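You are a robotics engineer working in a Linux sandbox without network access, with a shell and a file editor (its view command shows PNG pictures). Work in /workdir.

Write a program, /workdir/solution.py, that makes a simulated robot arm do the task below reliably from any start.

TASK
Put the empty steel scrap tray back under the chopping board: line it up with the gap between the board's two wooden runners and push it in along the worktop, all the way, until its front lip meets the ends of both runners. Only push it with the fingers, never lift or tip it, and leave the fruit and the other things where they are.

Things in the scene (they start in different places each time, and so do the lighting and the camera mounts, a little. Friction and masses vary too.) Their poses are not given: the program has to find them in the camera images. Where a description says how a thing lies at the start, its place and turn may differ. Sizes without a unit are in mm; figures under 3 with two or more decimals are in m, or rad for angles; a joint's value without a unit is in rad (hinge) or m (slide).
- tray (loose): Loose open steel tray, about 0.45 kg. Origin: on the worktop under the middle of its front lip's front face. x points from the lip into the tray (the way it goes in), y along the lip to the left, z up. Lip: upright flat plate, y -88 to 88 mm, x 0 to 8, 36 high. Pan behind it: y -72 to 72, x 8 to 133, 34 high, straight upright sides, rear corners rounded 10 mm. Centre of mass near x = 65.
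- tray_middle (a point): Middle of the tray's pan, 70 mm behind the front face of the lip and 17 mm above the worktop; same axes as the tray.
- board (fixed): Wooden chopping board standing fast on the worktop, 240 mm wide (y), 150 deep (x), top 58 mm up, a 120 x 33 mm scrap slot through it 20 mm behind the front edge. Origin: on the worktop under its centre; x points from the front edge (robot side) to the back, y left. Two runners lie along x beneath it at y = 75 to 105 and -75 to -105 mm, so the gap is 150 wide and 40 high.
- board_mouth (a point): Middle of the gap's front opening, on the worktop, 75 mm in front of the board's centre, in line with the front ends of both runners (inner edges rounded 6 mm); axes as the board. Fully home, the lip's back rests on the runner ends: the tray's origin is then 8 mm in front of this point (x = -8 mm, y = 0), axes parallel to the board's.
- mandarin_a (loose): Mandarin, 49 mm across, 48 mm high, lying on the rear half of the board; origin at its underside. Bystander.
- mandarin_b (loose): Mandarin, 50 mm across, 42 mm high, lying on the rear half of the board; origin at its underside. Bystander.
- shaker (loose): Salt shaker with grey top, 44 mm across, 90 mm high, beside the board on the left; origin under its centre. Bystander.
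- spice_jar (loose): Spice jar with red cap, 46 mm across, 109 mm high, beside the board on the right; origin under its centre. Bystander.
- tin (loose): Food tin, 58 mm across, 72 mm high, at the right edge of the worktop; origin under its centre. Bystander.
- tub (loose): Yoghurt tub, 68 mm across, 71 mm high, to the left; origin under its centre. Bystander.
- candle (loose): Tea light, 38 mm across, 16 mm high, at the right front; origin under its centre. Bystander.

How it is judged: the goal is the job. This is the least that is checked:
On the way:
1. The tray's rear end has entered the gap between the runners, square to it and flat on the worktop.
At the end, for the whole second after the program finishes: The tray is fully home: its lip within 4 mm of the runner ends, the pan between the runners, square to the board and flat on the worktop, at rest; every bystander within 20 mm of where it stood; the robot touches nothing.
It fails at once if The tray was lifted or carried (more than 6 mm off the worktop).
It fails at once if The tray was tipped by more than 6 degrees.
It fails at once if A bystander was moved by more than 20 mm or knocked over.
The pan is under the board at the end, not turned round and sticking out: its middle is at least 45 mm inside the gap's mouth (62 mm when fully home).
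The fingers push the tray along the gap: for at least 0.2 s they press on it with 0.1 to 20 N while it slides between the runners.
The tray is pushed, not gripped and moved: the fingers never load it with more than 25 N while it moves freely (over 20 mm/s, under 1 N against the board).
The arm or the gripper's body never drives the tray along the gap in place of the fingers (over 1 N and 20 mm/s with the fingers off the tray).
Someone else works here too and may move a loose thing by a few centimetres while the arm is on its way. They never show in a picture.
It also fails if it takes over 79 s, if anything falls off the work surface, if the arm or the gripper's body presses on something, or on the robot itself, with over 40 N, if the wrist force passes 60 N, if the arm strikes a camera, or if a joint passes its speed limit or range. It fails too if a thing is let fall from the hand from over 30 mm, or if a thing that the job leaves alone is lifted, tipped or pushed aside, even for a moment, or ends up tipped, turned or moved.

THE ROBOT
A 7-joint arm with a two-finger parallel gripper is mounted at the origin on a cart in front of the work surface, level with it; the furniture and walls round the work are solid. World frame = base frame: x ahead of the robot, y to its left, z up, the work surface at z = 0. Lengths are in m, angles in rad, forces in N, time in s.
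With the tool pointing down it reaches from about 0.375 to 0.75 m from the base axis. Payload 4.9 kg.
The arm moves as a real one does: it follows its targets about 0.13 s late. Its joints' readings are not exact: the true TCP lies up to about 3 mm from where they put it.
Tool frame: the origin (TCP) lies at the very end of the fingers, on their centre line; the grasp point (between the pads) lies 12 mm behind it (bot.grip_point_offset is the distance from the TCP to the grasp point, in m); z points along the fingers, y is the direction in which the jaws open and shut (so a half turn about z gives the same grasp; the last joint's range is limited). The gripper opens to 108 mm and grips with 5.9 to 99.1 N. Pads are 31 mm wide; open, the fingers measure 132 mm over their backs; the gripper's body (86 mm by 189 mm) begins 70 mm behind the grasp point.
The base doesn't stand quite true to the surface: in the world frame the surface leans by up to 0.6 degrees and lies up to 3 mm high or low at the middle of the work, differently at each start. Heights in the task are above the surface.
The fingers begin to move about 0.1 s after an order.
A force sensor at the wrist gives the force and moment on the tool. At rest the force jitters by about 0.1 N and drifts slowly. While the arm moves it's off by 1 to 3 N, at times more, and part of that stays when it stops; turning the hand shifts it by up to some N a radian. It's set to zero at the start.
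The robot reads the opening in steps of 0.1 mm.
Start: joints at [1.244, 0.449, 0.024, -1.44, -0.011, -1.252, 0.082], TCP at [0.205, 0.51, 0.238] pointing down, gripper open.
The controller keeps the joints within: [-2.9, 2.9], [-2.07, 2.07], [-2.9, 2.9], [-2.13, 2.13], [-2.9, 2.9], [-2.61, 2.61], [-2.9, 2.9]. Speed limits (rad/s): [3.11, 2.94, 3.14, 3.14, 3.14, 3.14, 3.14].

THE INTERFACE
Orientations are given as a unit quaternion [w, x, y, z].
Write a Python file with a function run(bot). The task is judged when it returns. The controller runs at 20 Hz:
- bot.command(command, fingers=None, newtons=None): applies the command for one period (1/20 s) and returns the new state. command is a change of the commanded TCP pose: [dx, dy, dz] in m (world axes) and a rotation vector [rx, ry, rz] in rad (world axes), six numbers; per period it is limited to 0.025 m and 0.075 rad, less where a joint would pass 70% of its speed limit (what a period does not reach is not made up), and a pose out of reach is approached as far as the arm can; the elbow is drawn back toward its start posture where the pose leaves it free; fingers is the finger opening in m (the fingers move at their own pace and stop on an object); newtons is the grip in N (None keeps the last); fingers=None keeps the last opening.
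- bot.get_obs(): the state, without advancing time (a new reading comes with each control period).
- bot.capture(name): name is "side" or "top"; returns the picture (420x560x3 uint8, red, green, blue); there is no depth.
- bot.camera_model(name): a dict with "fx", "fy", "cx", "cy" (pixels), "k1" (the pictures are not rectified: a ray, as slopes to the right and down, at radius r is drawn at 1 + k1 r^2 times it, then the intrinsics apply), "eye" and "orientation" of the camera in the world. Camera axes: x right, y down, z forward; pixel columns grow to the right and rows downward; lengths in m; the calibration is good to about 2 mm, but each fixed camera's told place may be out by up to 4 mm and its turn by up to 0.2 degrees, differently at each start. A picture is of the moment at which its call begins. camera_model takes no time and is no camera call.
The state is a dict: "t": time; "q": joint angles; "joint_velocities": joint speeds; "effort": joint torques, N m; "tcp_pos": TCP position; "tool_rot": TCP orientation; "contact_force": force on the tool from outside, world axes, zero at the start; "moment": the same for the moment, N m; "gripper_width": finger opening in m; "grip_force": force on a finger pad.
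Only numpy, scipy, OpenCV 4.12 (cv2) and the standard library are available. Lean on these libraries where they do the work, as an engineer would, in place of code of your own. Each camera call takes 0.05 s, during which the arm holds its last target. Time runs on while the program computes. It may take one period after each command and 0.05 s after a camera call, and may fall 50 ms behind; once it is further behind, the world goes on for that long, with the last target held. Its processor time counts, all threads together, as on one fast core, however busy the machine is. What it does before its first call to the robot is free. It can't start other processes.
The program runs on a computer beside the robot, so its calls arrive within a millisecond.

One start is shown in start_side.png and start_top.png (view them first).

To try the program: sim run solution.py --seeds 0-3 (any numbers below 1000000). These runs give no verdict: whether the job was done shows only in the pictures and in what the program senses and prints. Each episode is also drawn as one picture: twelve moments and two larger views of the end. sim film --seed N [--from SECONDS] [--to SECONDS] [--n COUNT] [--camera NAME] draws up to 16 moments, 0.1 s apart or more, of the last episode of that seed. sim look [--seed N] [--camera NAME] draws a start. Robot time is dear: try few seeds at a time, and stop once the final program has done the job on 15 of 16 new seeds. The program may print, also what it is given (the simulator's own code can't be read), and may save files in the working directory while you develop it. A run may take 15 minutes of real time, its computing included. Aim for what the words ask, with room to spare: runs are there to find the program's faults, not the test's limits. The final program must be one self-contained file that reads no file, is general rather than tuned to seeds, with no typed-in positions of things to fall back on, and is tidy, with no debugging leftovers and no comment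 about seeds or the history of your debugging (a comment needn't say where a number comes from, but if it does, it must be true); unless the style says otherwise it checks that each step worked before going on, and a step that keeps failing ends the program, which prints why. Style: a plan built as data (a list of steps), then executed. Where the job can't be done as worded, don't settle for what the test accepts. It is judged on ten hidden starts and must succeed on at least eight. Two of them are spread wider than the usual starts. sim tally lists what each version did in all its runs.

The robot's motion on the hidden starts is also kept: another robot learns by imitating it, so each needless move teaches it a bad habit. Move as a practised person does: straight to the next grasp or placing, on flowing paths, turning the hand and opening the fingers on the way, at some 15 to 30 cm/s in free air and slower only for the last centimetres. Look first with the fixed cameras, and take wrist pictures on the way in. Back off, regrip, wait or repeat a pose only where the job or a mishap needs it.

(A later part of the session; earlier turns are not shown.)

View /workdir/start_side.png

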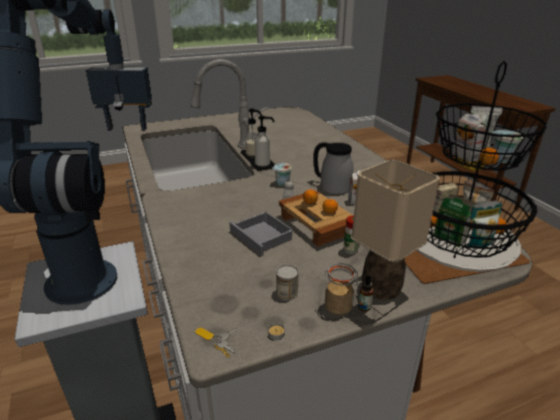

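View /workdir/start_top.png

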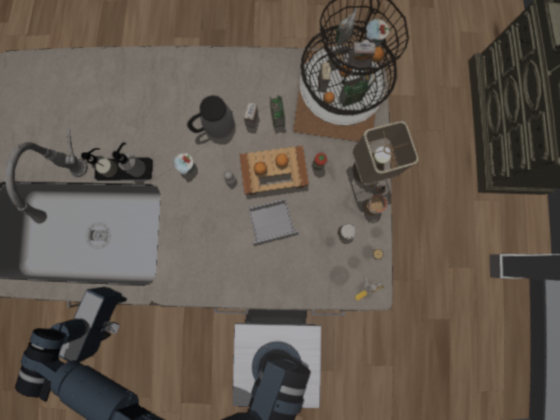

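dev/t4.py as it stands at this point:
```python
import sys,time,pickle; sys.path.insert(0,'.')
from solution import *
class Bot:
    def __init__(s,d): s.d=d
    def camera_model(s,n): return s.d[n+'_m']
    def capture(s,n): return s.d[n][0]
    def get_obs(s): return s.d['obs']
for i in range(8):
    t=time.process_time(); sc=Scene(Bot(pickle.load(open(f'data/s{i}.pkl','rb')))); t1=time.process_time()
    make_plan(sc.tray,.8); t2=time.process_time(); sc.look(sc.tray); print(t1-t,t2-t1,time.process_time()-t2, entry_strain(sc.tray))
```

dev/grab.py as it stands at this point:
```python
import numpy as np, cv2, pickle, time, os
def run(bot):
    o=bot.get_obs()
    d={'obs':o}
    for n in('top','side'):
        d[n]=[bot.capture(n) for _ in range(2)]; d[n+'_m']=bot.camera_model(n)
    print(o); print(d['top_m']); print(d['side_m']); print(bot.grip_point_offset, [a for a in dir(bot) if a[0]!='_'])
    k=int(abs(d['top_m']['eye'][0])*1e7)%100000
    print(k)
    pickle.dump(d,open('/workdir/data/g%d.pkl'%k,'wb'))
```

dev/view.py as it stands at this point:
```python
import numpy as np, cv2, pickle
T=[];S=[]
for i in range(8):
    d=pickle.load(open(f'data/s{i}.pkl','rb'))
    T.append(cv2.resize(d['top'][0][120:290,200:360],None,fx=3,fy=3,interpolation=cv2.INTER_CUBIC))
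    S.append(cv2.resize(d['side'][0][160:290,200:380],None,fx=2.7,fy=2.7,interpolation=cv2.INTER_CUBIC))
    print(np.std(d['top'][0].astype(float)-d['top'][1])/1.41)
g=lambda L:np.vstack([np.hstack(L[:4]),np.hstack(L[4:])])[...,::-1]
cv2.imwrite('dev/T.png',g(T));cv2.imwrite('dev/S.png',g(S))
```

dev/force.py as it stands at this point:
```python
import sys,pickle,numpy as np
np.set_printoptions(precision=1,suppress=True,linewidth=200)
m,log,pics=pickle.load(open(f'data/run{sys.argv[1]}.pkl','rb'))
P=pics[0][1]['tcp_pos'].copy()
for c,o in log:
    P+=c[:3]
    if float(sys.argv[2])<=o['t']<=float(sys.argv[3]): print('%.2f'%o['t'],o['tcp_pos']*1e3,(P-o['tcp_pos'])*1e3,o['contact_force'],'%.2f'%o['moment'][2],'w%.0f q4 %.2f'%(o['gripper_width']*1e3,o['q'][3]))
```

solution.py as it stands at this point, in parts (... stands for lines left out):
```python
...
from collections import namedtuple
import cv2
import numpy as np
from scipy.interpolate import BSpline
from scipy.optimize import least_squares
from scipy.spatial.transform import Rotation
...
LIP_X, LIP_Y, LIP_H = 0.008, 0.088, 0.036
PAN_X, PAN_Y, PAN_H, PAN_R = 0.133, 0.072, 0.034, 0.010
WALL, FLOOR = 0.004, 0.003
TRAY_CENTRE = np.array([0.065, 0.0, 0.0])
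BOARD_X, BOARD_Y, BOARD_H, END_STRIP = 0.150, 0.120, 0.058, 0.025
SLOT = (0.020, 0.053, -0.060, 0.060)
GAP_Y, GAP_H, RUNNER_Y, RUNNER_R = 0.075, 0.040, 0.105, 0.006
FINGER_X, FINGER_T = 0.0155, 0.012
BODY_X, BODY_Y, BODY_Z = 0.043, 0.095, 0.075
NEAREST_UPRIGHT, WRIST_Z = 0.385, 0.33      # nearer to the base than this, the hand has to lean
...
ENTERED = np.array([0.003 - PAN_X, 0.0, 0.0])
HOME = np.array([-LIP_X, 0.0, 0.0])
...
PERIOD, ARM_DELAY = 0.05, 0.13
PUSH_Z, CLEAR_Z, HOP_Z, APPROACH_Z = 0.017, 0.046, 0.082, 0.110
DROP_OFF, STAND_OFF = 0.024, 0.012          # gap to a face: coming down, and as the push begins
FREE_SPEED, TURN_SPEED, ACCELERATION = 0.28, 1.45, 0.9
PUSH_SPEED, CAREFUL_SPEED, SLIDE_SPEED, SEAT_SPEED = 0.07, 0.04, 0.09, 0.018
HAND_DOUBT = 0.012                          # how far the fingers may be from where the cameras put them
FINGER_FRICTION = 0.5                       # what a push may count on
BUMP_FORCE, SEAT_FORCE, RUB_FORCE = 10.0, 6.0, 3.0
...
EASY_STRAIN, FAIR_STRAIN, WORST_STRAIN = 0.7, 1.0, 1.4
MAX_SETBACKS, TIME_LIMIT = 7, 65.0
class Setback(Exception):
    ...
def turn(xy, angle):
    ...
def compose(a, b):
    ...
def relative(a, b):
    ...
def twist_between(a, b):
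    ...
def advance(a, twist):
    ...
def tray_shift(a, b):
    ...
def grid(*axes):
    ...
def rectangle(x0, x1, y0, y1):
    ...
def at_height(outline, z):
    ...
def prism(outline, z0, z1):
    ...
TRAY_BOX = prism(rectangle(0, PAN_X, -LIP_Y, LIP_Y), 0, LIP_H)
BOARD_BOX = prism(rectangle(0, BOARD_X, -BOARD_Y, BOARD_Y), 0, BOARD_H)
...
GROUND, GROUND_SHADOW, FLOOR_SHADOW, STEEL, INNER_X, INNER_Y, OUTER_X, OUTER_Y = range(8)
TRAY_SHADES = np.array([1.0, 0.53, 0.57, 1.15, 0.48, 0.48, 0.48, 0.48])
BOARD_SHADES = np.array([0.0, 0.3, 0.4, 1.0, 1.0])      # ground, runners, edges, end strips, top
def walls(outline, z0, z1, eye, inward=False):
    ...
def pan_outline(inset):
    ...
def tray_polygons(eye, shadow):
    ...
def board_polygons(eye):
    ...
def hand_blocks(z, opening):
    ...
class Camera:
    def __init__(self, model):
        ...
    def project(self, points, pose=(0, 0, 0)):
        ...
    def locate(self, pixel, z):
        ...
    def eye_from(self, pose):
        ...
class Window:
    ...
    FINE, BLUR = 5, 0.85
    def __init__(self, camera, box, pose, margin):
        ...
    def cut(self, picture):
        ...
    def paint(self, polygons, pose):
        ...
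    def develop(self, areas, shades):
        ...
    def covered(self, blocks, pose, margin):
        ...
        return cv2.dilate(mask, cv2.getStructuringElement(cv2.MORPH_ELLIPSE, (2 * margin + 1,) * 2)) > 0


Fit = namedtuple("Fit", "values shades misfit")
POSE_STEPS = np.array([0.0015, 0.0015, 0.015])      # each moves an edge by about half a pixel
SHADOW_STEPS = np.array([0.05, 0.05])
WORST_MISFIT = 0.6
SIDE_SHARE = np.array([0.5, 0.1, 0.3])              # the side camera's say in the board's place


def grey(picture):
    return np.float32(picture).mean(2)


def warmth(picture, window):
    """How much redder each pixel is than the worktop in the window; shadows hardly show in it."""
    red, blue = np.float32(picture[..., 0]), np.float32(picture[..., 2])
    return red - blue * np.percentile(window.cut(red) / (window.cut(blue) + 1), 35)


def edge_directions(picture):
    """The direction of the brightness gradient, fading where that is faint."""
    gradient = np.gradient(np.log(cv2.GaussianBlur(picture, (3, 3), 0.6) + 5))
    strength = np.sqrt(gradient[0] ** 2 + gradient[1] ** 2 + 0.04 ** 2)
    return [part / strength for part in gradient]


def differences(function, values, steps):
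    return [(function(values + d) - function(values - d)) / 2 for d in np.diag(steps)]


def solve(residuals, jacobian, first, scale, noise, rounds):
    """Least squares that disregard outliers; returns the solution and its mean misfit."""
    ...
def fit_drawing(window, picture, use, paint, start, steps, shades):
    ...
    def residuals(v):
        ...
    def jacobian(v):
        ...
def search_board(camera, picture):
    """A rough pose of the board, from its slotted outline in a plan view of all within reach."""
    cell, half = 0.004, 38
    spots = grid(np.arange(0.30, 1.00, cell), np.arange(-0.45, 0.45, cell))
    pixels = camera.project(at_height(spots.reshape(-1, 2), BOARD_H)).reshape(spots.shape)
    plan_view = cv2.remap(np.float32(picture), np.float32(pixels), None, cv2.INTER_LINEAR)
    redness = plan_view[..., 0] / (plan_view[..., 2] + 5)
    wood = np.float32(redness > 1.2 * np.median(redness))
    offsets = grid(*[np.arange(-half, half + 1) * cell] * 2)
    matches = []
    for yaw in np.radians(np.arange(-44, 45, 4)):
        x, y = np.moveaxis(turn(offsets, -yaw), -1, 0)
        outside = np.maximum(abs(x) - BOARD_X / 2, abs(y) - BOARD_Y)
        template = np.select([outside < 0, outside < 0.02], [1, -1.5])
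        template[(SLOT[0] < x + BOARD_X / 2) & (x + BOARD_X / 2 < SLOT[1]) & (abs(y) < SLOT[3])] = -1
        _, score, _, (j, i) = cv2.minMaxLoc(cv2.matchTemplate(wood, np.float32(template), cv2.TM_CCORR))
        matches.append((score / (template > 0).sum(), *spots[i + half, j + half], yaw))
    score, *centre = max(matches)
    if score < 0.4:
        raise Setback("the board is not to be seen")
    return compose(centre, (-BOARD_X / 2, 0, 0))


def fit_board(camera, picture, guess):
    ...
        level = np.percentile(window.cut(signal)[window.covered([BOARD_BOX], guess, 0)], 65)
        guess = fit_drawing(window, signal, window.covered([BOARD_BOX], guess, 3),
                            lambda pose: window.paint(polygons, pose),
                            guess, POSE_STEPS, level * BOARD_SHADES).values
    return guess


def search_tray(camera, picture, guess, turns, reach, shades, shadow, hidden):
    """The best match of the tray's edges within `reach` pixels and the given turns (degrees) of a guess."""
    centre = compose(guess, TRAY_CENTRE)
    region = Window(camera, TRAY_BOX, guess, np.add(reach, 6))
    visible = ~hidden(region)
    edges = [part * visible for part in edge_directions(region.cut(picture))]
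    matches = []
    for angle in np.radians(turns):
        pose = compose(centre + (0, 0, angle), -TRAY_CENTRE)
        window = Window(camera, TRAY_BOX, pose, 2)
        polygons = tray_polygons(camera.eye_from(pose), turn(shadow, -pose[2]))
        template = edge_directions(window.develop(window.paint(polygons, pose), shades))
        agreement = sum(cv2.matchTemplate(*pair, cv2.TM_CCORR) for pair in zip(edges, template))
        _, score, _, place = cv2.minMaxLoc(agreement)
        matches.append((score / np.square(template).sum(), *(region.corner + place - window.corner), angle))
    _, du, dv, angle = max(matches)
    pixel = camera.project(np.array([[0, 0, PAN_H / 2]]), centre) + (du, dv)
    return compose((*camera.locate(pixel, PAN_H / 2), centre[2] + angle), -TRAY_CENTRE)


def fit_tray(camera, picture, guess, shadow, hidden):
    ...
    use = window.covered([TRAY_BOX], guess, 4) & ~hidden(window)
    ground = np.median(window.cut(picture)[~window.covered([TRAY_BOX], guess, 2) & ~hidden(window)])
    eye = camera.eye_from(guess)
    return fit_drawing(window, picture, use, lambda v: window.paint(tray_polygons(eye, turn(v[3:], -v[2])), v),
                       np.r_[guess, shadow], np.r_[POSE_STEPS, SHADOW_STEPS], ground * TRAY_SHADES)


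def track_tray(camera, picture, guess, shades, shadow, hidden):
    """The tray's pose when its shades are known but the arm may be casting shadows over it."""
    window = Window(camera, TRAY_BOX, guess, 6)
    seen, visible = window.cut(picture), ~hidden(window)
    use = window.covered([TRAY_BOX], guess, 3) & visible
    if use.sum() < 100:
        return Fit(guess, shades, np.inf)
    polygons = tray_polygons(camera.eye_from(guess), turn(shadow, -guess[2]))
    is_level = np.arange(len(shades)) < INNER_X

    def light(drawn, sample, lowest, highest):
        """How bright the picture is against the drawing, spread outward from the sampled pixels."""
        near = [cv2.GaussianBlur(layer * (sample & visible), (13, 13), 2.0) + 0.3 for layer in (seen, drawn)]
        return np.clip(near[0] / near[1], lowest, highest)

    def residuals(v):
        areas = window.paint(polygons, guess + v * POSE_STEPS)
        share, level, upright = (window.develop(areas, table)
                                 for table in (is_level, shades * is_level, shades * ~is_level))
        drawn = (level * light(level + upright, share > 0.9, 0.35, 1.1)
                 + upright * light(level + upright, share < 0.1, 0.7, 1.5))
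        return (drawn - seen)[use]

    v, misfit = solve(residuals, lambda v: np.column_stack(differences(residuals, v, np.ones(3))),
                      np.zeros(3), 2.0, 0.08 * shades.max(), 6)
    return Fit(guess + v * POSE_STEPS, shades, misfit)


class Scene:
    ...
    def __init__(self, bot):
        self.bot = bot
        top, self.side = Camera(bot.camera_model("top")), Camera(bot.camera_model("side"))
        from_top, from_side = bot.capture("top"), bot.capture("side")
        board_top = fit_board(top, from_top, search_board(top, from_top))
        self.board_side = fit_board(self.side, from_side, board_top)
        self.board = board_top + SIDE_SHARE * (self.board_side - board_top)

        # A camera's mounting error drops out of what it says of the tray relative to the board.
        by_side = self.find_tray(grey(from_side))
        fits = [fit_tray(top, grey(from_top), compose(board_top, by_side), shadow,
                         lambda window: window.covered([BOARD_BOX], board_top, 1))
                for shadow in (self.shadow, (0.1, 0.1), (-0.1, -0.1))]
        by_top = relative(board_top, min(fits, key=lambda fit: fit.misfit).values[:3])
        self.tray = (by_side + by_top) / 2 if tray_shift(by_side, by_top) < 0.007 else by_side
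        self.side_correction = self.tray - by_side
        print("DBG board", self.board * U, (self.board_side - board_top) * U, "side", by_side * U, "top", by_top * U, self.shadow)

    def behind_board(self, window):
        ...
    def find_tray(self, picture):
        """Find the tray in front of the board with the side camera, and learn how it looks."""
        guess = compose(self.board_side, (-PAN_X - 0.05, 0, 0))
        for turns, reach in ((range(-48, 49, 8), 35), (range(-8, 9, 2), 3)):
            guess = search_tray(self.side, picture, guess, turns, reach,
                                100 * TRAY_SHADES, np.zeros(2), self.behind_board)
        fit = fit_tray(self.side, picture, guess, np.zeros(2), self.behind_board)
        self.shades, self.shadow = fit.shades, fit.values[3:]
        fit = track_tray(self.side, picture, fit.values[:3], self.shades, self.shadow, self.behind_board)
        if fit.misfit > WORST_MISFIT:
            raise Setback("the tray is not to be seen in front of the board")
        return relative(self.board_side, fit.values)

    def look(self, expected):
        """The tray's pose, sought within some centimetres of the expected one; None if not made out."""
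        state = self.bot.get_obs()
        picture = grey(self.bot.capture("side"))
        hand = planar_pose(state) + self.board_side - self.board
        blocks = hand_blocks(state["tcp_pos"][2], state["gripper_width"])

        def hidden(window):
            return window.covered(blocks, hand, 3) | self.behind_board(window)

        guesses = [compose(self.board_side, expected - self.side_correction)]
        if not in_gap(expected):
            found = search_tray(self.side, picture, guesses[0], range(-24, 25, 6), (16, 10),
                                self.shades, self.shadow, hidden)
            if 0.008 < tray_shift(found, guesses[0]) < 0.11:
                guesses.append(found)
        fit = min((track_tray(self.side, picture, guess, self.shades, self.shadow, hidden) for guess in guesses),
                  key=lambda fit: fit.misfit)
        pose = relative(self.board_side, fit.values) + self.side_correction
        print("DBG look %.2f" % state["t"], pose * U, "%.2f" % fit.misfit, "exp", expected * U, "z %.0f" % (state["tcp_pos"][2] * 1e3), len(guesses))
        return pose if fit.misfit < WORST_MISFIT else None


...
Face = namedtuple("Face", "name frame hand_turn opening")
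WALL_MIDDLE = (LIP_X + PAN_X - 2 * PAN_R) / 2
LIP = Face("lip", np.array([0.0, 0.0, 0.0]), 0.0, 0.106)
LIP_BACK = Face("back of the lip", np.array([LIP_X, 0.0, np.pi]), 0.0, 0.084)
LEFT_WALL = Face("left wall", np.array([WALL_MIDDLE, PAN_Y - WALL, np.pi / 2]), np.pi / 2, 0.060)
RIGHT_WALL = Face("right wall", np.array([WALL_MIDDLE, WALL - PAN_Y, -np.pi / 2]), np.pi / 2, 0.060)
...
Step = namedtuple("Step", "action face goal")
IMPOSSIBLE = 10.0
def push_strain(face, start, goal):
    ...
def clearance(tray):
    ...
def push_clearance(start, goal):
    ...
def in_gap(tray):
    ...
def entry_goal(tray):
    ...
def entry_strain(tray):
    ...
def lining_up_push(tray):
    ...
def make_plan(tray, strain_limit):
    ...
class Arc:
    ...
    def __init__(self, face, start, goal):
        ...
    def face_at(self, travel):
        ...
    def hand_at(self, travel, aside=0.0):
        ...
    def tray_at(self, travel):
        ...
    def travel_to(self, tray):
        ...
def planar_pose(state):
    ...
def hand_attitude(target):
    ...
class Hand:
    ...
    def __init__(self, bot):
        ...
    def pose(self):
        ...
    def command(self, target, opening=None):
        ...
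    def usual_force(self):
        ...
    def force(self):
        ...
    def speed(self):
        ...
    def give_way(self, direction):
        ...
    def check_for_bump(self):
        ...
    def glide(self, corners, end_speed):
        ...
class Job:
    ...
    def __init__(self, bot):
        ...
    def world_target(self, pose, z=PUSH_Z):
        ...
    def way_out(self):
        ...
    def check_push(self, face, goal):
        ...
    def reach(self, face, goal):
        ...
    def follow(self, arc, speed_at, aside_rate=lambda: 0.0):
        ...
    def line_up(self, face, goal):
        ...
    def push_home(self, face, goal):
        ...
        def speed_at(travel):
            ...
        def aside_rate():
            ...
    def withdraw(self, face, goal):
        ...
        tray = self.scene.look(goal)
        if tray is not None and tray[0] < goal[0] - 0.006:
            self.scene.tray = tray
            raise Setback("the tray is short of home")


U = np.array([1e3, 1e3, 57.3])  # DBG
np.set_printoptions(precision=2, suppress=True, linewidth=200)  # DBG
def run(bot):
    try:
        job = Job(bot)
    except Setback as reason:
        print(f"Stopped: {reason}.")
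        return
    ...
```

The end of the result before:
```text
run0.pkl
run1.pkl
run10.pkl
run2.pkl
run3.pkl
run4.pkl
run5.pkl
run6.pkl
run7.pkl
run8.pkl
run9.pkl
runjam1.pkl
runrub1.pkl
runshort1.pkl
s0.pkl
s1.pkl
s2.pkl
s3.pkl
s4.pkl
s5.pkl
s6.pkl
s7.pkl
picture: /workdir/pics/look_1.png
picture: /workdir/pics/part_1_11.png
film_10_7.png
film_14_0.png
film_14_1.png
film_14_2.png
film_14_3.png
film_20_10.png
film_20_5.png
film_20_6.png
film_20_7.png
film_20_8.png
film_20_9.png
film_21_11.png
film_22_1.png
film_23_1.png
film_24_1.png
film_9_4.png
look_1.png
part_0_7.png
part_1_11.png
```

```bash
cd /workdir; cat > dev/grab.py <<'E'
import pickle
def run(bot):
    d={'obs':bot.get_obs()}
    for n in('top','side'):
        d[n]=[bot.capture(n)]; d[n+'_m']=bot.camera_model(n)
    k=int(abs(d['top_m']['eye'][0])*1e7)%100000
    pickle.dump(d,open('/workdir/data/g%d.pkl'%k,'wb')); print('KEY',k)
E
sim run dev/grab.py --seeds 8-39 > dev/o.txt; awk '/^seed/{s=$2; sub(":","",s)} /KEY/{system("mv data/g"$2".pkl data/s"s".pkl")}' dev/o.txt
cat > dev/view.py <<'E'
import numpy as np, cv2, pickle
T=[];S=[]
for i in range(8,40):
    d=pickle.load(open(f'data/s{i}.pkl','rb'))
    for L,im,f in((T,d['top'][0][130:290,195:355],1.5),(S,d['side'][0][165:285,195:355],1.5)):
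        c=cv2.resize(cv2.convertScaleAbs(im,alpha=1.3),None,fx=f,fy=f,interpolation=cv2.INTER_CUBIC); cv2.putText(c,str(i),(2,15),0,.5,(255,255,0)); L.append(c)
cv2.imwrite('dev/T.png',np.vstack([np.hstack(L[i:i+8]) for i in range(0,32,8) for L in(T,S)])[...,::-1])
E
python3 dev/view.py
```

View /workdir/dev/T.png

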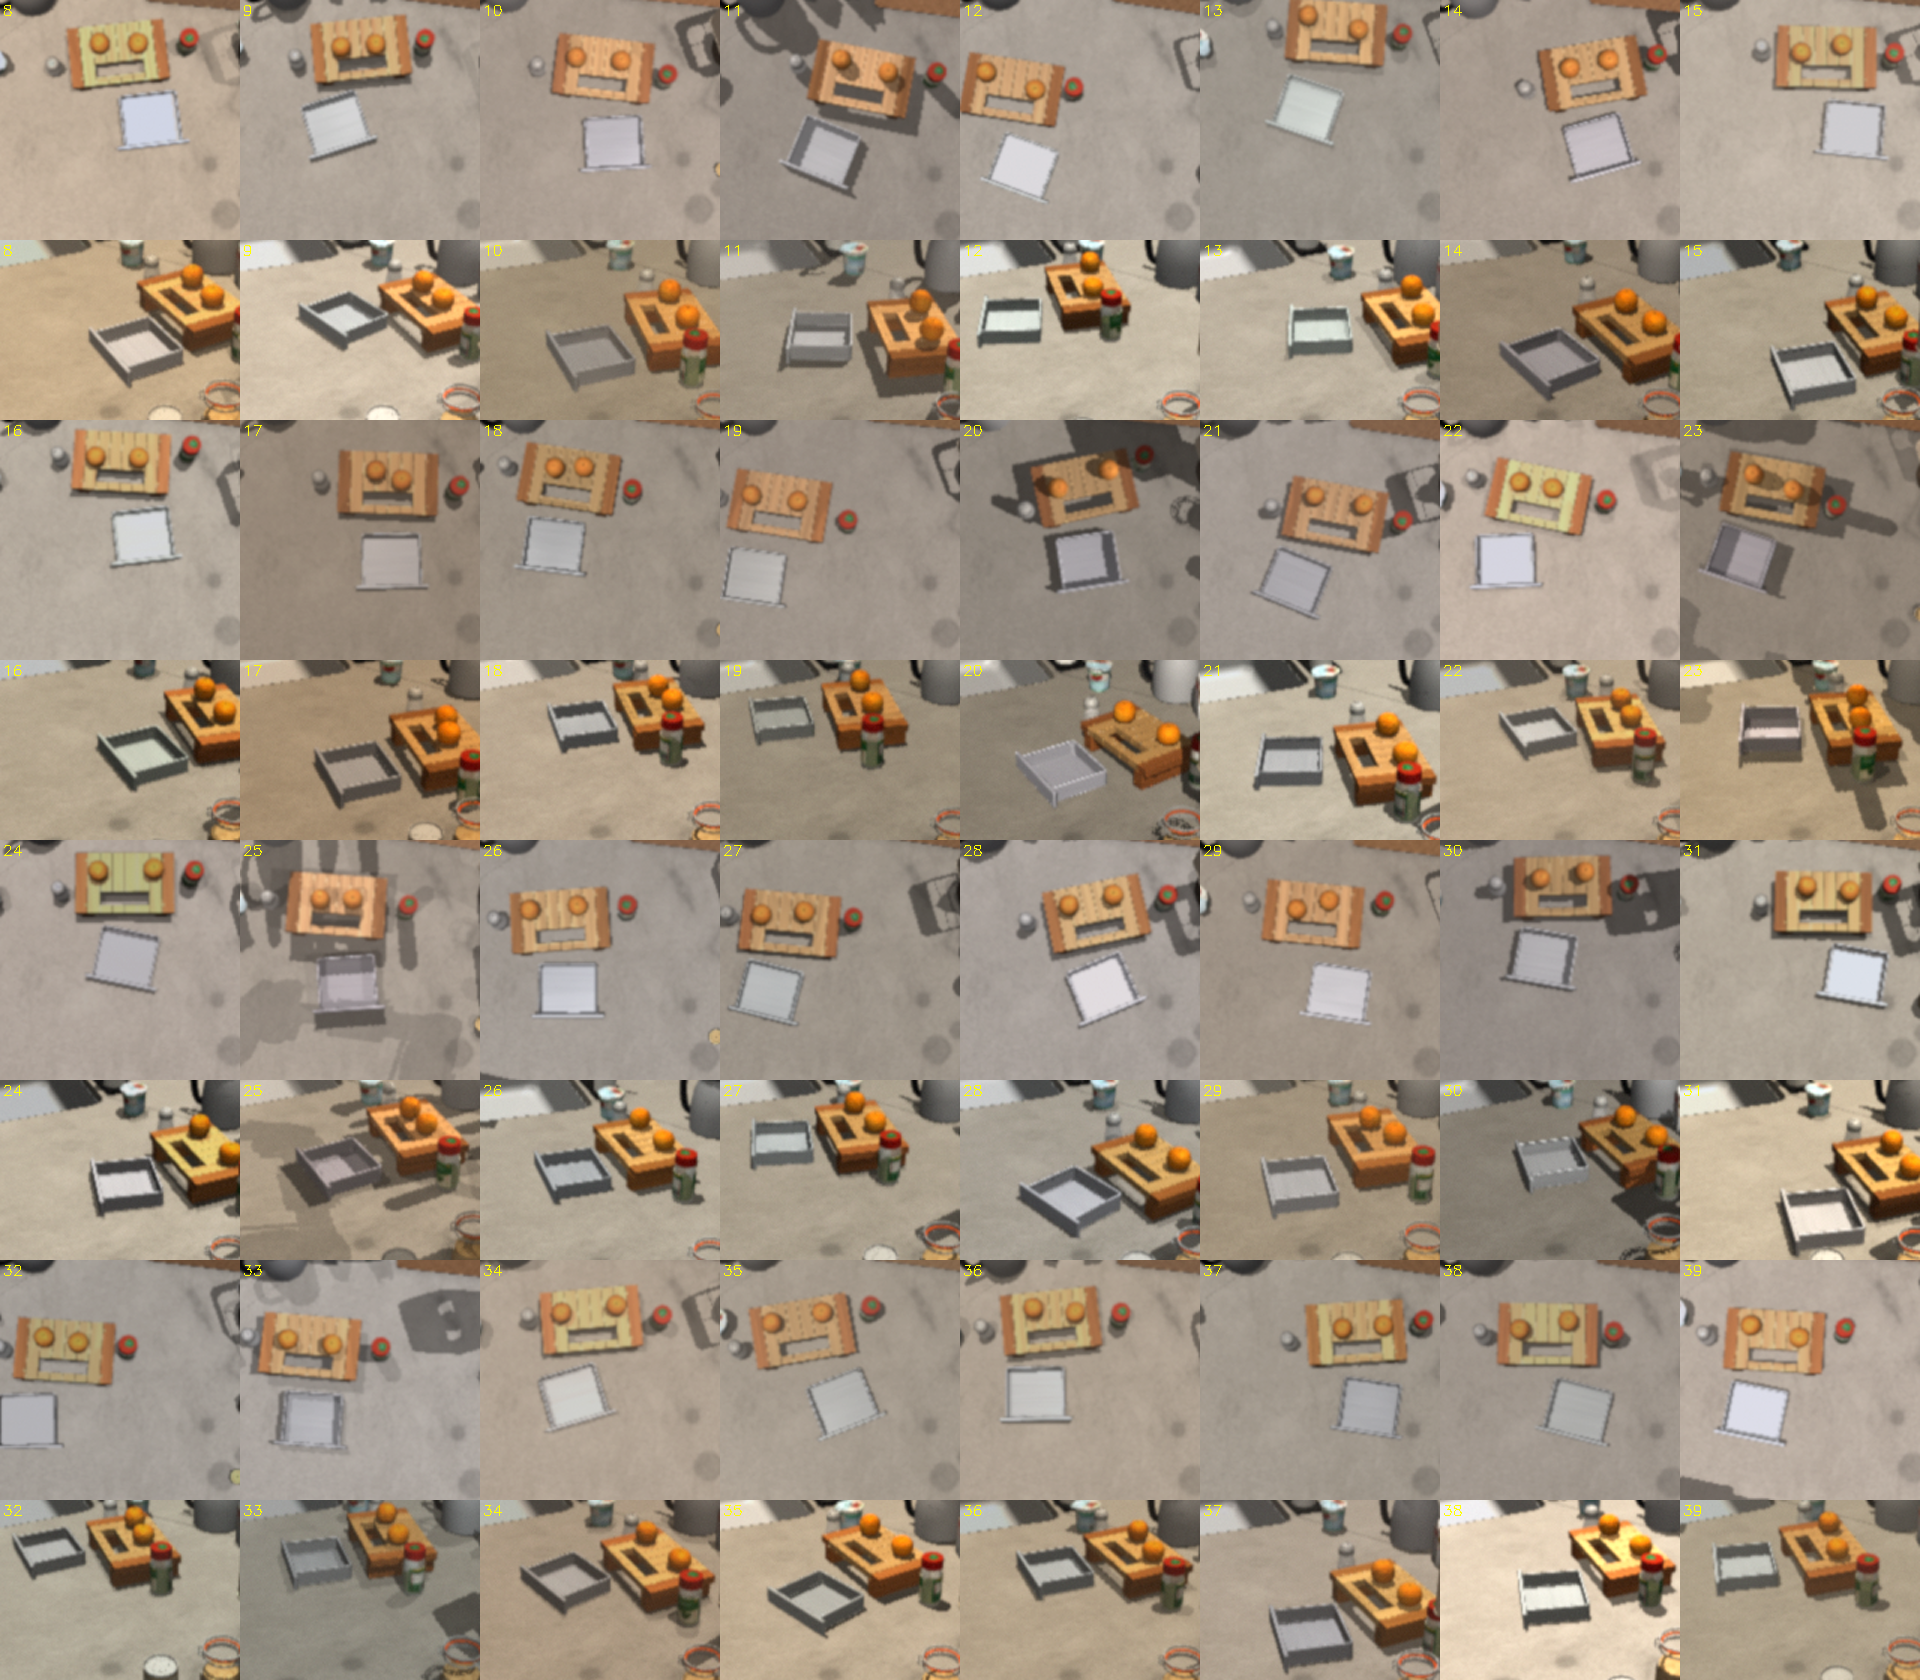

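```bash
cd /workdir; cp solution.py dev/v2.py; python3 - <<'E'
s=open('solution.py').read()
s=s.replace("redness > 1.2 *","redness > 1.12 *").replace("[0.5, 0.1, 0.3]","[0.5, 0.25, 0.3]")
a=s.index('def edge_directions'); b=s.index('def differences')
s=s[:a]+'''def edge_lines(layers, faint):
    """The direction of the edges in a stack of pictures as a doubled angle, so that it does not
    matter which side is the brighter; it fades where the gradient is below `faint`."""
    du, dv = (np.atleast_3d(cv2.Sobel(layers, -1, *order, scale=1 / 8)) for order in ((1, 0), (0, 1)))
    uu, vv, uv = (du * du).sum(2), (dv * dv).sum(2), (du * dv).sum(2)
    return [part / (uu + vv + faint ** 2) for part in (uu - vv, 2 * uv)]


'''+s[b:]
a=s.index('def search_tray'); b=s.index('def track_tray')
s=s[:a]+'''def search_tray(camera, picture, guess, turns, reach, shadow, hidden):
    """The best match of the tray's edges within `reach` pixels and the given turns (degrees) of a guess."""
    centre = compose(guess, TRAY_CENTRE)
    region = Window(camera, TRAY_BOX, guess, np.add(reach, 6))
    visible = ~hidden(region)
    edges = [part * visible for part in edge_lines(np.log(np.float32(region.cut(picture)) + 5), FAINT)]
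    matches = []
    for angle in np.radians(turns):
        pose = compose(centre + (0, 0, angle), -TRAY_CENTRE)
        window = Window(camera, TRAY_BOX, pose, 2)
        polygons = tray_polygons(camera.eye_from(pose), turn(shadow, -pose[2]))
        template = edge_lines(window.develop(window.paint(polygons, pose), EDGE_SHADES), 0.1)
        agreement = sum(cv2.matchTemplate(*pair, cv2.TM_CCORR) for pair in zip(edges, template))
        _, score, _, place = cv2.minMaxLoc(agreement)
        matches.append((score / np.square(template).sum(), *(region.corner + place - window.corner), angle))
    _, du, dv, angle = max(matches)
    pixel = camera.project(np.array([[0, 0, PAN_H / 2]]), centre) + (du, dv)
    return compose((*camera.locate(pixel, PAN_H / 2), centre[2] + angle), -TRAY_CENTRE)


FAINT=0.06
EDGE_SHADES=np.array([1.0, 0.7, 0.8, 1.15, 0.4, 0.5, 0.4, 0.5])
class TrayView:
    """The tray in one camera's first picture, roughly placed, with the lighting still to be learnt."""

    def __init__(self, camera, picture, guess, board):
        self.window = window = Window(camera, TRAY_BOX, guess, 10)
        self.picture, self.guess, self.eye = grey(picture), guess, camera.eye_from(guess)
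        visible = ~window.covered([BOARD_BOX], board, 1)
        self.use = window.covered([TRAY_BOX], guess, 5) & visible
        self.usual = TRAY_SHADES * np.median(window.cut(self.picture)[visible & ~self.use])

    def paint(self, values):
        return self.window.paint(tray_polygons(self.eye, turn(values[3:], -values[2])), values)

    def try_shadow(self, shadow):
        """The best shades for a given offset of the shadow."""
        values = np.r_[self.guess, shadow]
        areas, units = self.paint(values), np.eye(len(self.usual))
        shares = np.column_stack([self.window.develop(areas, unit)[self.use] for unit in units])
        seen = self.window.cut(self.picture)[self.use]
        shades = np.linalg.solve(shares.T @ shares + 2 * units, shares.T @ seen + 2 * self.usual)
        shades[GROUND_SHADOW] = min(shades[GROUND_SHADOW], 0.8 * shades[GROUND])
        shades[FLOOR_SHADOW] = min(shades[FLOOR_SHADOW], 0.8 * shades[STEEL])
        return Fit(values, shades, np.log1p(((shares @ shades - seen) / (0.1 * shades.max())) ** 2).mean())

    def fit(self, shadow):
        """The tray's pose followed by its shadow's offset (world axes), and its shades."""
        start = self.try_shadow(shadow)
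        return fit_drawing(self.window, self.picture, self.use, self.paint, start.values,
                           np.r_[POSE_STEPS, SHADOW_STEPS], start.shades)


SHADOWS = [turn((length, 0), angle) for length, count in ((0.15, 8), (0.4, 10), (0.7, 14), (1.1, 16))
           for angle in np.arange(count) * 2 * np.pi / count]


'''+s[b:]
a=s.index("        # A camera's mounting error"); b=s.index('    def look(self')
s=s[:a]+'''        guess = compose(self.board_side, (-PAN_X - 0.05, 0, 0))
        for turns, reach in ((range(-48, 49, 6), (32, 24)), (range(-4, 5, 2), 2)):
            guess = search_tray(self.side, from_side, guess, turns, reach, np.zeros(2), self.behind_board)
        self.coarse = relative(self.board_side, guess)
        side_view = TrayView(self.side, from_side, guess, self.board_side)
        top_view = TrayView(top, from_top, compose(board_top, relative(self.board_side, guess)), board_top)
        shadows = sorted(SHADOWS, key=lambda shadow: sum(view.try_shadow(shadow).misfit for view in (top_view, side_view)))
        fit = side_view.fit(shadows[0])
        self.shades, self.shadow = fit.shades, fit.values[3:]
        self.dbg = [(side_view, fit)]
        fit = track_tray(self.side, side_view.picture, fit.values[:3], self.shades, self.shadow, self.behind_board)
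        if fit.misfit > WORST_MISFIT:
            raise Setback("the tray is not to be seen in front of the board")

        # A camera's mounting error drops out of what it says of the tray relative to the board.
        by_side = relative(self.board_side, fit.values)
        top_view.guess = compose(board_top, by_side)
        tf = min((top_view.fit(shadow) for shadow in shadows[:3]), key=lambda fit: fit.misfit)
        self.dbg.append((top_view, tf))
        by_top = relative(board_top, tf.values[:3])
        self.tray = (by_side + by_top) / 2 if tray_shift(by_side, by_top) < 0.007 else by_side
        self.side_correction = self.tray - by_side
        c = lambda p: compose(p, TRAY_CENTRE) * U
        print("DBG board", self.board * U, (self.board_side - board_top) * U, "side", c(by_side), "top-side", c(by_top) - c(by_side), "coarse", c(self.coarse) - c(by_side), self.shadow, tf.values[3:], "%.2f %.2f" % (fit.misfit, tf.misfit))

    def behind_board(self, window):
        return window.covered([BOARD_BOX], self.board_side, 1)

'''+s[b:]
s=s.replace('''        picture = grey(self.bot.capture("side"))''','''        picture = self.bot.capture("side")''')
s=s.replace('''(16, 10),
                                self.shades, self.shadow, hidden)''','''(16, 10),
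                                self.shadow, hidden)''')
s=s.replace('''        fit = min((track_tray(self.side, picture, guess''','''        picture = grey(picture)
        fit = min((track_tray(self.side, picture, guess''')
s=s.replace("precision=2","precision=1")
open('solution.py','w').write(s)
E
cat > dev/t4.py <<'E'
import sys,time,pickle,io,contextlib; sys.path.insert(0,'.')
from solution import *
from multiprocessing import Pool
class Bot:
    def __init__(s,d): s.d=d
    def camera_model(s,n): return s.d[n+'_m']
    def capture(s,n): return s.d[n][0]
    def get_obs(s): return s.d['obs']
def one(i):
    f=io.StringIO();t=time.process_time()
    with contextlib.redirect_stdout(f):
        try: sc=Scene(Bot(pickle.load(open(f'data/s{i}.pkl','rb'))))
        except Setback as e: return f'{i} {e}',np.zeros((85,340))
    V=[]
    for v,fit in sc.dbg: V+=[v.window.cut(v.picture),v.window.develop(v.paint(fit.values),fit.shades)]
    return f'{i:2d} '+f.getvalue().strip()[10:]+' %.1fs'%(time.process_time()-t),np.hstack([np.pad(x,((0,95),(0,95)))[:85,:85] for x in V])
with Pool(4) as p: R=p.map(one,range(40))
for r in R: print(r[0])
cv2.imwrite('dev/T.png',cv2.resize(np.vstack([np.hstack([R[i][1],R[j][1]]) for i,j in((11,20),(23,25),(30,33),(10,19),(17,39))]).clip(0,170).astype(np.float32)*1.5,None,fx=2.8,fy=2.8,interpolation=cv2.INTER_NEAREST).astype(np.uint8))
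E
OPENBLAS_NUM_THREADS=1 python3 dev/t4.py
```

View /workdir/dev/T.png

```text
 0 [697.6  37.8  -4.3] [-4.4  0.8  0.2] side [-104.4  -11.3   10.9] top-side [ 0.7 -1.9  0.2] coarse [-0.8 -0.2 -0.9] [ 0.  -0.2] [ 0.1 -0.1] 0.06 0.06 0.8s
 1 [618.8 172.6  10.4] [  6.1 -15.3   0.2] side [-107.9   -7.5   -3.4] top-side [1.4 0.5 0.9] coarse [ 0.9  0.1 -0.6] [-0.1  0.2] [-0.1 -0.1] 0.14 0.09 0.8s
 2 [644.1 -32.3  -9.5] [-0.5  5.8  0.3] side [-105.4   20.2  -12.6] top-side [ 1.2  1.3 -0.1] coarse [ 0.8 -0.1  0.6] [-0.  -0.5] [ 0.  -0.5] 0.08 0.06 0.9s
 3 [651.9  11.    1.9] [-1.7 -6.  -0.1] side [-112.   -22.1   -9.5] top-side [-0.4 -2.1  0. ] coarse [ 1.8  0.9 -0.5] [0. 0.] [0.2 0.1] 0.16 0.07 0.8s
 4 [685.1  30.1  -9.6] [ 4.6 -0.7  0.4] side [-104.3  -27.8   -9.7] top-side [ 2.5 -0.  -0.3] coarse [-0.   1.  -0.3] [ 0.1 -0.1] [ 0.2 -0.2] 0.10 0.05 0.9s
 5 [689.1  93.4  -5.1] [3.1 5.3 0.2] side [-117.1  -34.3  -12.9] top-side [ 4.8  1.5 -0. ] coarse [-0.2 -0.2 -1.1] [0.1 0.1] [0.2 0.1] 0.12 0.05 0.8s
 6 [636.  127.5  -2.8] [ 5.9  7.3 -0.1] side [-97.9  17.3  -5.3] top-side [ 1.7 -0.9  0.8] coarse [-1.8 -2.2 -0.7] [0.2 0.5] [-0.1  0.2] 0.15 0.09 0.8s
 7 [661.8 -23.    8.6] [-3.9  2.6 -0.6] side [-105.7   62.1    7.3] top-side [ 1.1 -0.9 -0.2] coarse [-0.1 -1.2 -1.3] [0.2 0.6] [0.1 0.1] 0.09 0.06 0.8s
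 8 [659.7  22.    5. ] [ 1.7 -9.1  0.1] side [-93.5 -57.8  -0. ] top-side [ 1.5 -2.5 -0. ] coarse [0.3 0.3 0. ] [ 0.  -0.1] [ 0.  -0.2] 0.06 0.07 0.9s
 9 [663.4  45.9   6.5] [-11.   -3.5   0.1] side [-100.1   84.2   11.4] top-side [-1.  -0.3  0.2] coarse [ 0.2 -1.6  0.6] [-0.3 -0.1] [-0.2 -0.2] 0.09 0.14 0.9s
10 [614.2  17.9  -8. ] [ 0.3  5.4 -0.1] side [-105.7  -44.6    9.7] top-side [-0.1 -1.9 -0.5] coarse [ 0.4 -3.4  0.3] [0.1 0. ] [0.1 0.1] 0.06 0.09 0.9s
11 [610.3   6.  -10.6] [8.5 3.3 0.1] side [-114.    55.6  -10.7] top-side [ 2.5  1.7 -0.2] coarse [ 0.4 -1.1  0.7] [-0.7 -0.7] [-0.7 -0.7] 0.08 0.11 1.0s
12 [559.  210.   -7.3] [-6.5 -3.9  0.6] side [-108.3  -52.4  -11.3] top-side [ 0.8 -0.5 -0.1] coarse [ 0.3  0.7 -0.7] [0.  0.3] [-0.   0.2] 0.10 0.05 0.8s
13 [687.5   8.5  -5.4] [-4.8 -3.2  0.2] side [-113.3   61.   -14.9] top-side [-3.1 -4.8  0.2] coarse [-1.5 -2.9  0.9] [-0.3  0. ] [0.2 0.1] 0.08 0.06 0.9s
14 [614.9 -50.1   8.5] [-1.6 -8.1  0.2] side [-101.5   14.8    6.1] top-side [-0.6 -0.9 -0.4] coarse [ 0.5 -0.8 -0.1] [0.3 0.3] [0.3 0.2] 0.10 0.06 0.9s
15 [637.3 -18.8  -2. ] [ -4.  -11.4  -0.1] side [-94.7 -68.4  -4.2] top-side [-0.4 -4.5  0.1] coarse [0.8 0.9 0.2] [0.3 0.6] [0.  0.3] 0.11 0.06 0.9s
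16 [678.5  43.6  -3.4] [3.6 2.3 0.2] side [-104.7  -62.6    9.9] top-side [ 2.2 -5.   0.2] coarse [ 0.4 -1.5  0.1] [-0.1 -0. ] [-0.2  0.2] 0.10 0.10 0.9s
17 [609.2 -25.2  -3.1] [-0.2 -7.7  0.2] side [-110.9  -14.5    3.1] top-side [ 1.  -1.7 -0.1] coarse [-1.5  1.1 -1.1] [-0.2  0.1] [-0.1  0. ] 0.13 0.10 0.8s
18 [646.7 143.2  -9.6] [ 2.2  9.2 -0.1] side [-97.4  10.1   2.4] top-side [ 2.4  3.6 -0.4] coarse [-1.5 -0.2 -0.4] [0.3 0.3] [ 0.2 -0.1] 0.13 0.09 0.8s
19 [583.  197.3 -10.1] [-0.4 -2.1 -0.2] side [-109.1   35.8    1.6] top-side [ 1.6  2.3 -0.6] coarse [-1.8 -0.1  0.4] [0.3 0.5] [0.1 0.1] 0.12 0.08 0.8s
20 [617.8  -8.1  11.2] [ 2.3 -2.6  1.1] side [-104.4   31.5   -4.6] top-side [ 0.7 -4.1  1.8] coarse [1.7 4.5 0.6] [0.4 0.7] [0.4 0.9] 0.12 0.07 0.9s
21 [572.    3.2  -9.3] [ -9.6 -11.1   0. ] side [-102.3   69.3  -11.4] top-side [-1.4 -4.3 -0.1] coarse [-0.  -3.  -0.6] [0.3 1.5] [-0.1  0.2] 0.10 0.06 0.9s
22 [615.4 108.8 -11. ] [-1.6 -1.7 -0. ] side [-97.7  52.4  14.1] top-side [ 1.  -0.6 -0.4] coarse [-0.5  0.1 -0.1] [ 0.1 -0.1] [ 0.1 -0.1] 0.06 0.10 0.8s
23 [606.1 101.   -8.9] [-2.1  7.   0.5] side [-103.3   47.3   -8.5] top-side [-0.3  0.6 -0.1] coarse [-1.7 -2.5  0.5] [-0.2 -1.3] [-0.2 -1.5] 0.11 0.13 0.9s
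24 [662.4  40.2   0.1] [  1.3 -13.2   0.2] side [-105.5   -3.   -11.8] top-side [2.5 3.5 0.2] coarse [-0.9 -1.8 -0.2] [-0.2  0. ] [-0.3 -0. ] 0.14 0.09 0.8s
25 [616.5  90.2  -2.9] [ 6.   6.7 -0.3] side [-115.1  -37.9    7.9] top-side [ 1.6 -3.4 -0.7] coarse [-1.1 -2.3  0.1] [-1.3 -0. ] [-1.2 -0.2] 0.17 0.51 0.9s
26 [588.9 126.1   3.9] [ -0.8 -11.2   1.1] side [-96.5  -6.3  -5.1] top-side [0.5 0.5 1.5] coarse [-0.4 -2.   1.1] [0.2 0.1] [ 0.2 -0.1] 0.14 0.10 0.8s
27 [569.1 152.5  -4. ] [ 2.5  7.4 -0.1] side [-98.8  36.5  -8.7] top-side [2.2 0.3 0.5] coarse [-1.6  2.8  0.7] [-0.   0.5] [-0.1  0.3] 0.11 0.07 0.8s
28 [602.6 -33.9  10.9] [-0.3 -3.8  0.1] side [-104.    22.2   10.1] top-side [ 2.4 -2.4  0. ] coarse [-0.8  0.1 -0.1] [-0.2  0.2] [-0.3  0.2] 0.08 0.10 0.9s
29 [621.   67.4  -5. ] [ 5.7 -0.7  0.1] side [-114.   -77.3   -3.7] top-side [ 2.  -3.5 -0.3] coarse [-0.2 -0.5 -0.3] [0.1 0.4] [0.2 0.1] 0.07 0.07 0.8s
30 [658.7  36.5   2.4] [ 5.5 -0.1  0.4] side [-101.4   46.9  -11.2] top-side [ 2.2 -1.1 -0. ] coarse [-1.7  2.1  1.2] [0.1 0.2] [-0.1  0.6] 0.22 0.08 0.8s
31 [630.3 -27.2  -0.6] [-10.3  -8.1   0.3] side [-102.9  -83.6   -9.3] top-side [-0.3 -1.2  0.2] coarse [ 0.1  0.1 -0.7] [-0.2  0. ] [-0.2  0.2] 0.21 0.17 0.9s
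32 [567.7 175.1  -4.2] [ 1.5 -0.5  0. ] side [-102.2   82.1    4.9] top-side [-0.1  0.8  0.3] coarse [ 1.2  1.8 -0.9] [0.1 0. ] [0.1 0.1] 0.07 0.10 0.7s
33 [597.1 178.3  -5.8] [-2.8 -9.6 -0.5] side [-102.9  -16.7    1.8] top-side [-0.4 -5.7 -0.5] coarse [-0.9 -0.9  0.2] [-0.4 -0.2] [-0.1  0.6] 0.10 0.17 0.8s
34 [622.2  43.5   3.3] [ 2.1 -3.6 -0.2] side [-105.4   60.7   11.3] top-side [-1.  -2.6  0.1] coarse [-2.  -0.9  0.7] [0. 0.] [0.  0.2] 0.09 0.09 0.9s
35 [612.4 113.2  10.3] [-0.8 -6.4  0.3] side [-114.5  -64.1   10.9] top-side [ 1.  -1.   0.5] coarse [-0.2 -1.3 -0.9] [ 0.1 -0.2] [ 0.2 -0.2] 0.12 0.07 0.9s
36 [648.8 114.7   5.8] [ 5.1  3.2 -0.3] side [-98.6  58.1  -5. ] top-side [ 0.8 -0.5  0.4] coarse [-0.8  0.6 -1. ] [-0.2  0. ] [-0.1 -0.1] 0.09 0.09 0.7s
37 [622.4 -46.8   4.8] [-2.4 -5.3  0.6] side [-108.6  -18.5  -13. ] top-side [ 0.5 -4.   0.8] coarse [-0.  -2.5 -1. ] [-0.  -0.3] [ 0.1 -0.2] 0.09 0.08 0.9s
38 [620.4  80.1  -0.8] [ 5.8  1.7 -0.1] side [-111.1  -78.5  -13.4] top-side [ 2.4  1.6 -0.5] coarse [-1.3 -2.  -0.6] [0.2 0.4] [ 0.1 -0.2] 0.16 0.06 0.9s
39 [576.5 115.1  -4.4] [1.5 0.8 0.1] side [-104.    38.8   -8. ] top-side [1.  0.4 0.4] coarse [ 0.8 -2.6  0. ] [ 0.2 -0. ] [ 0.2 -0. ] 0.08 0.05 0.8s
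```

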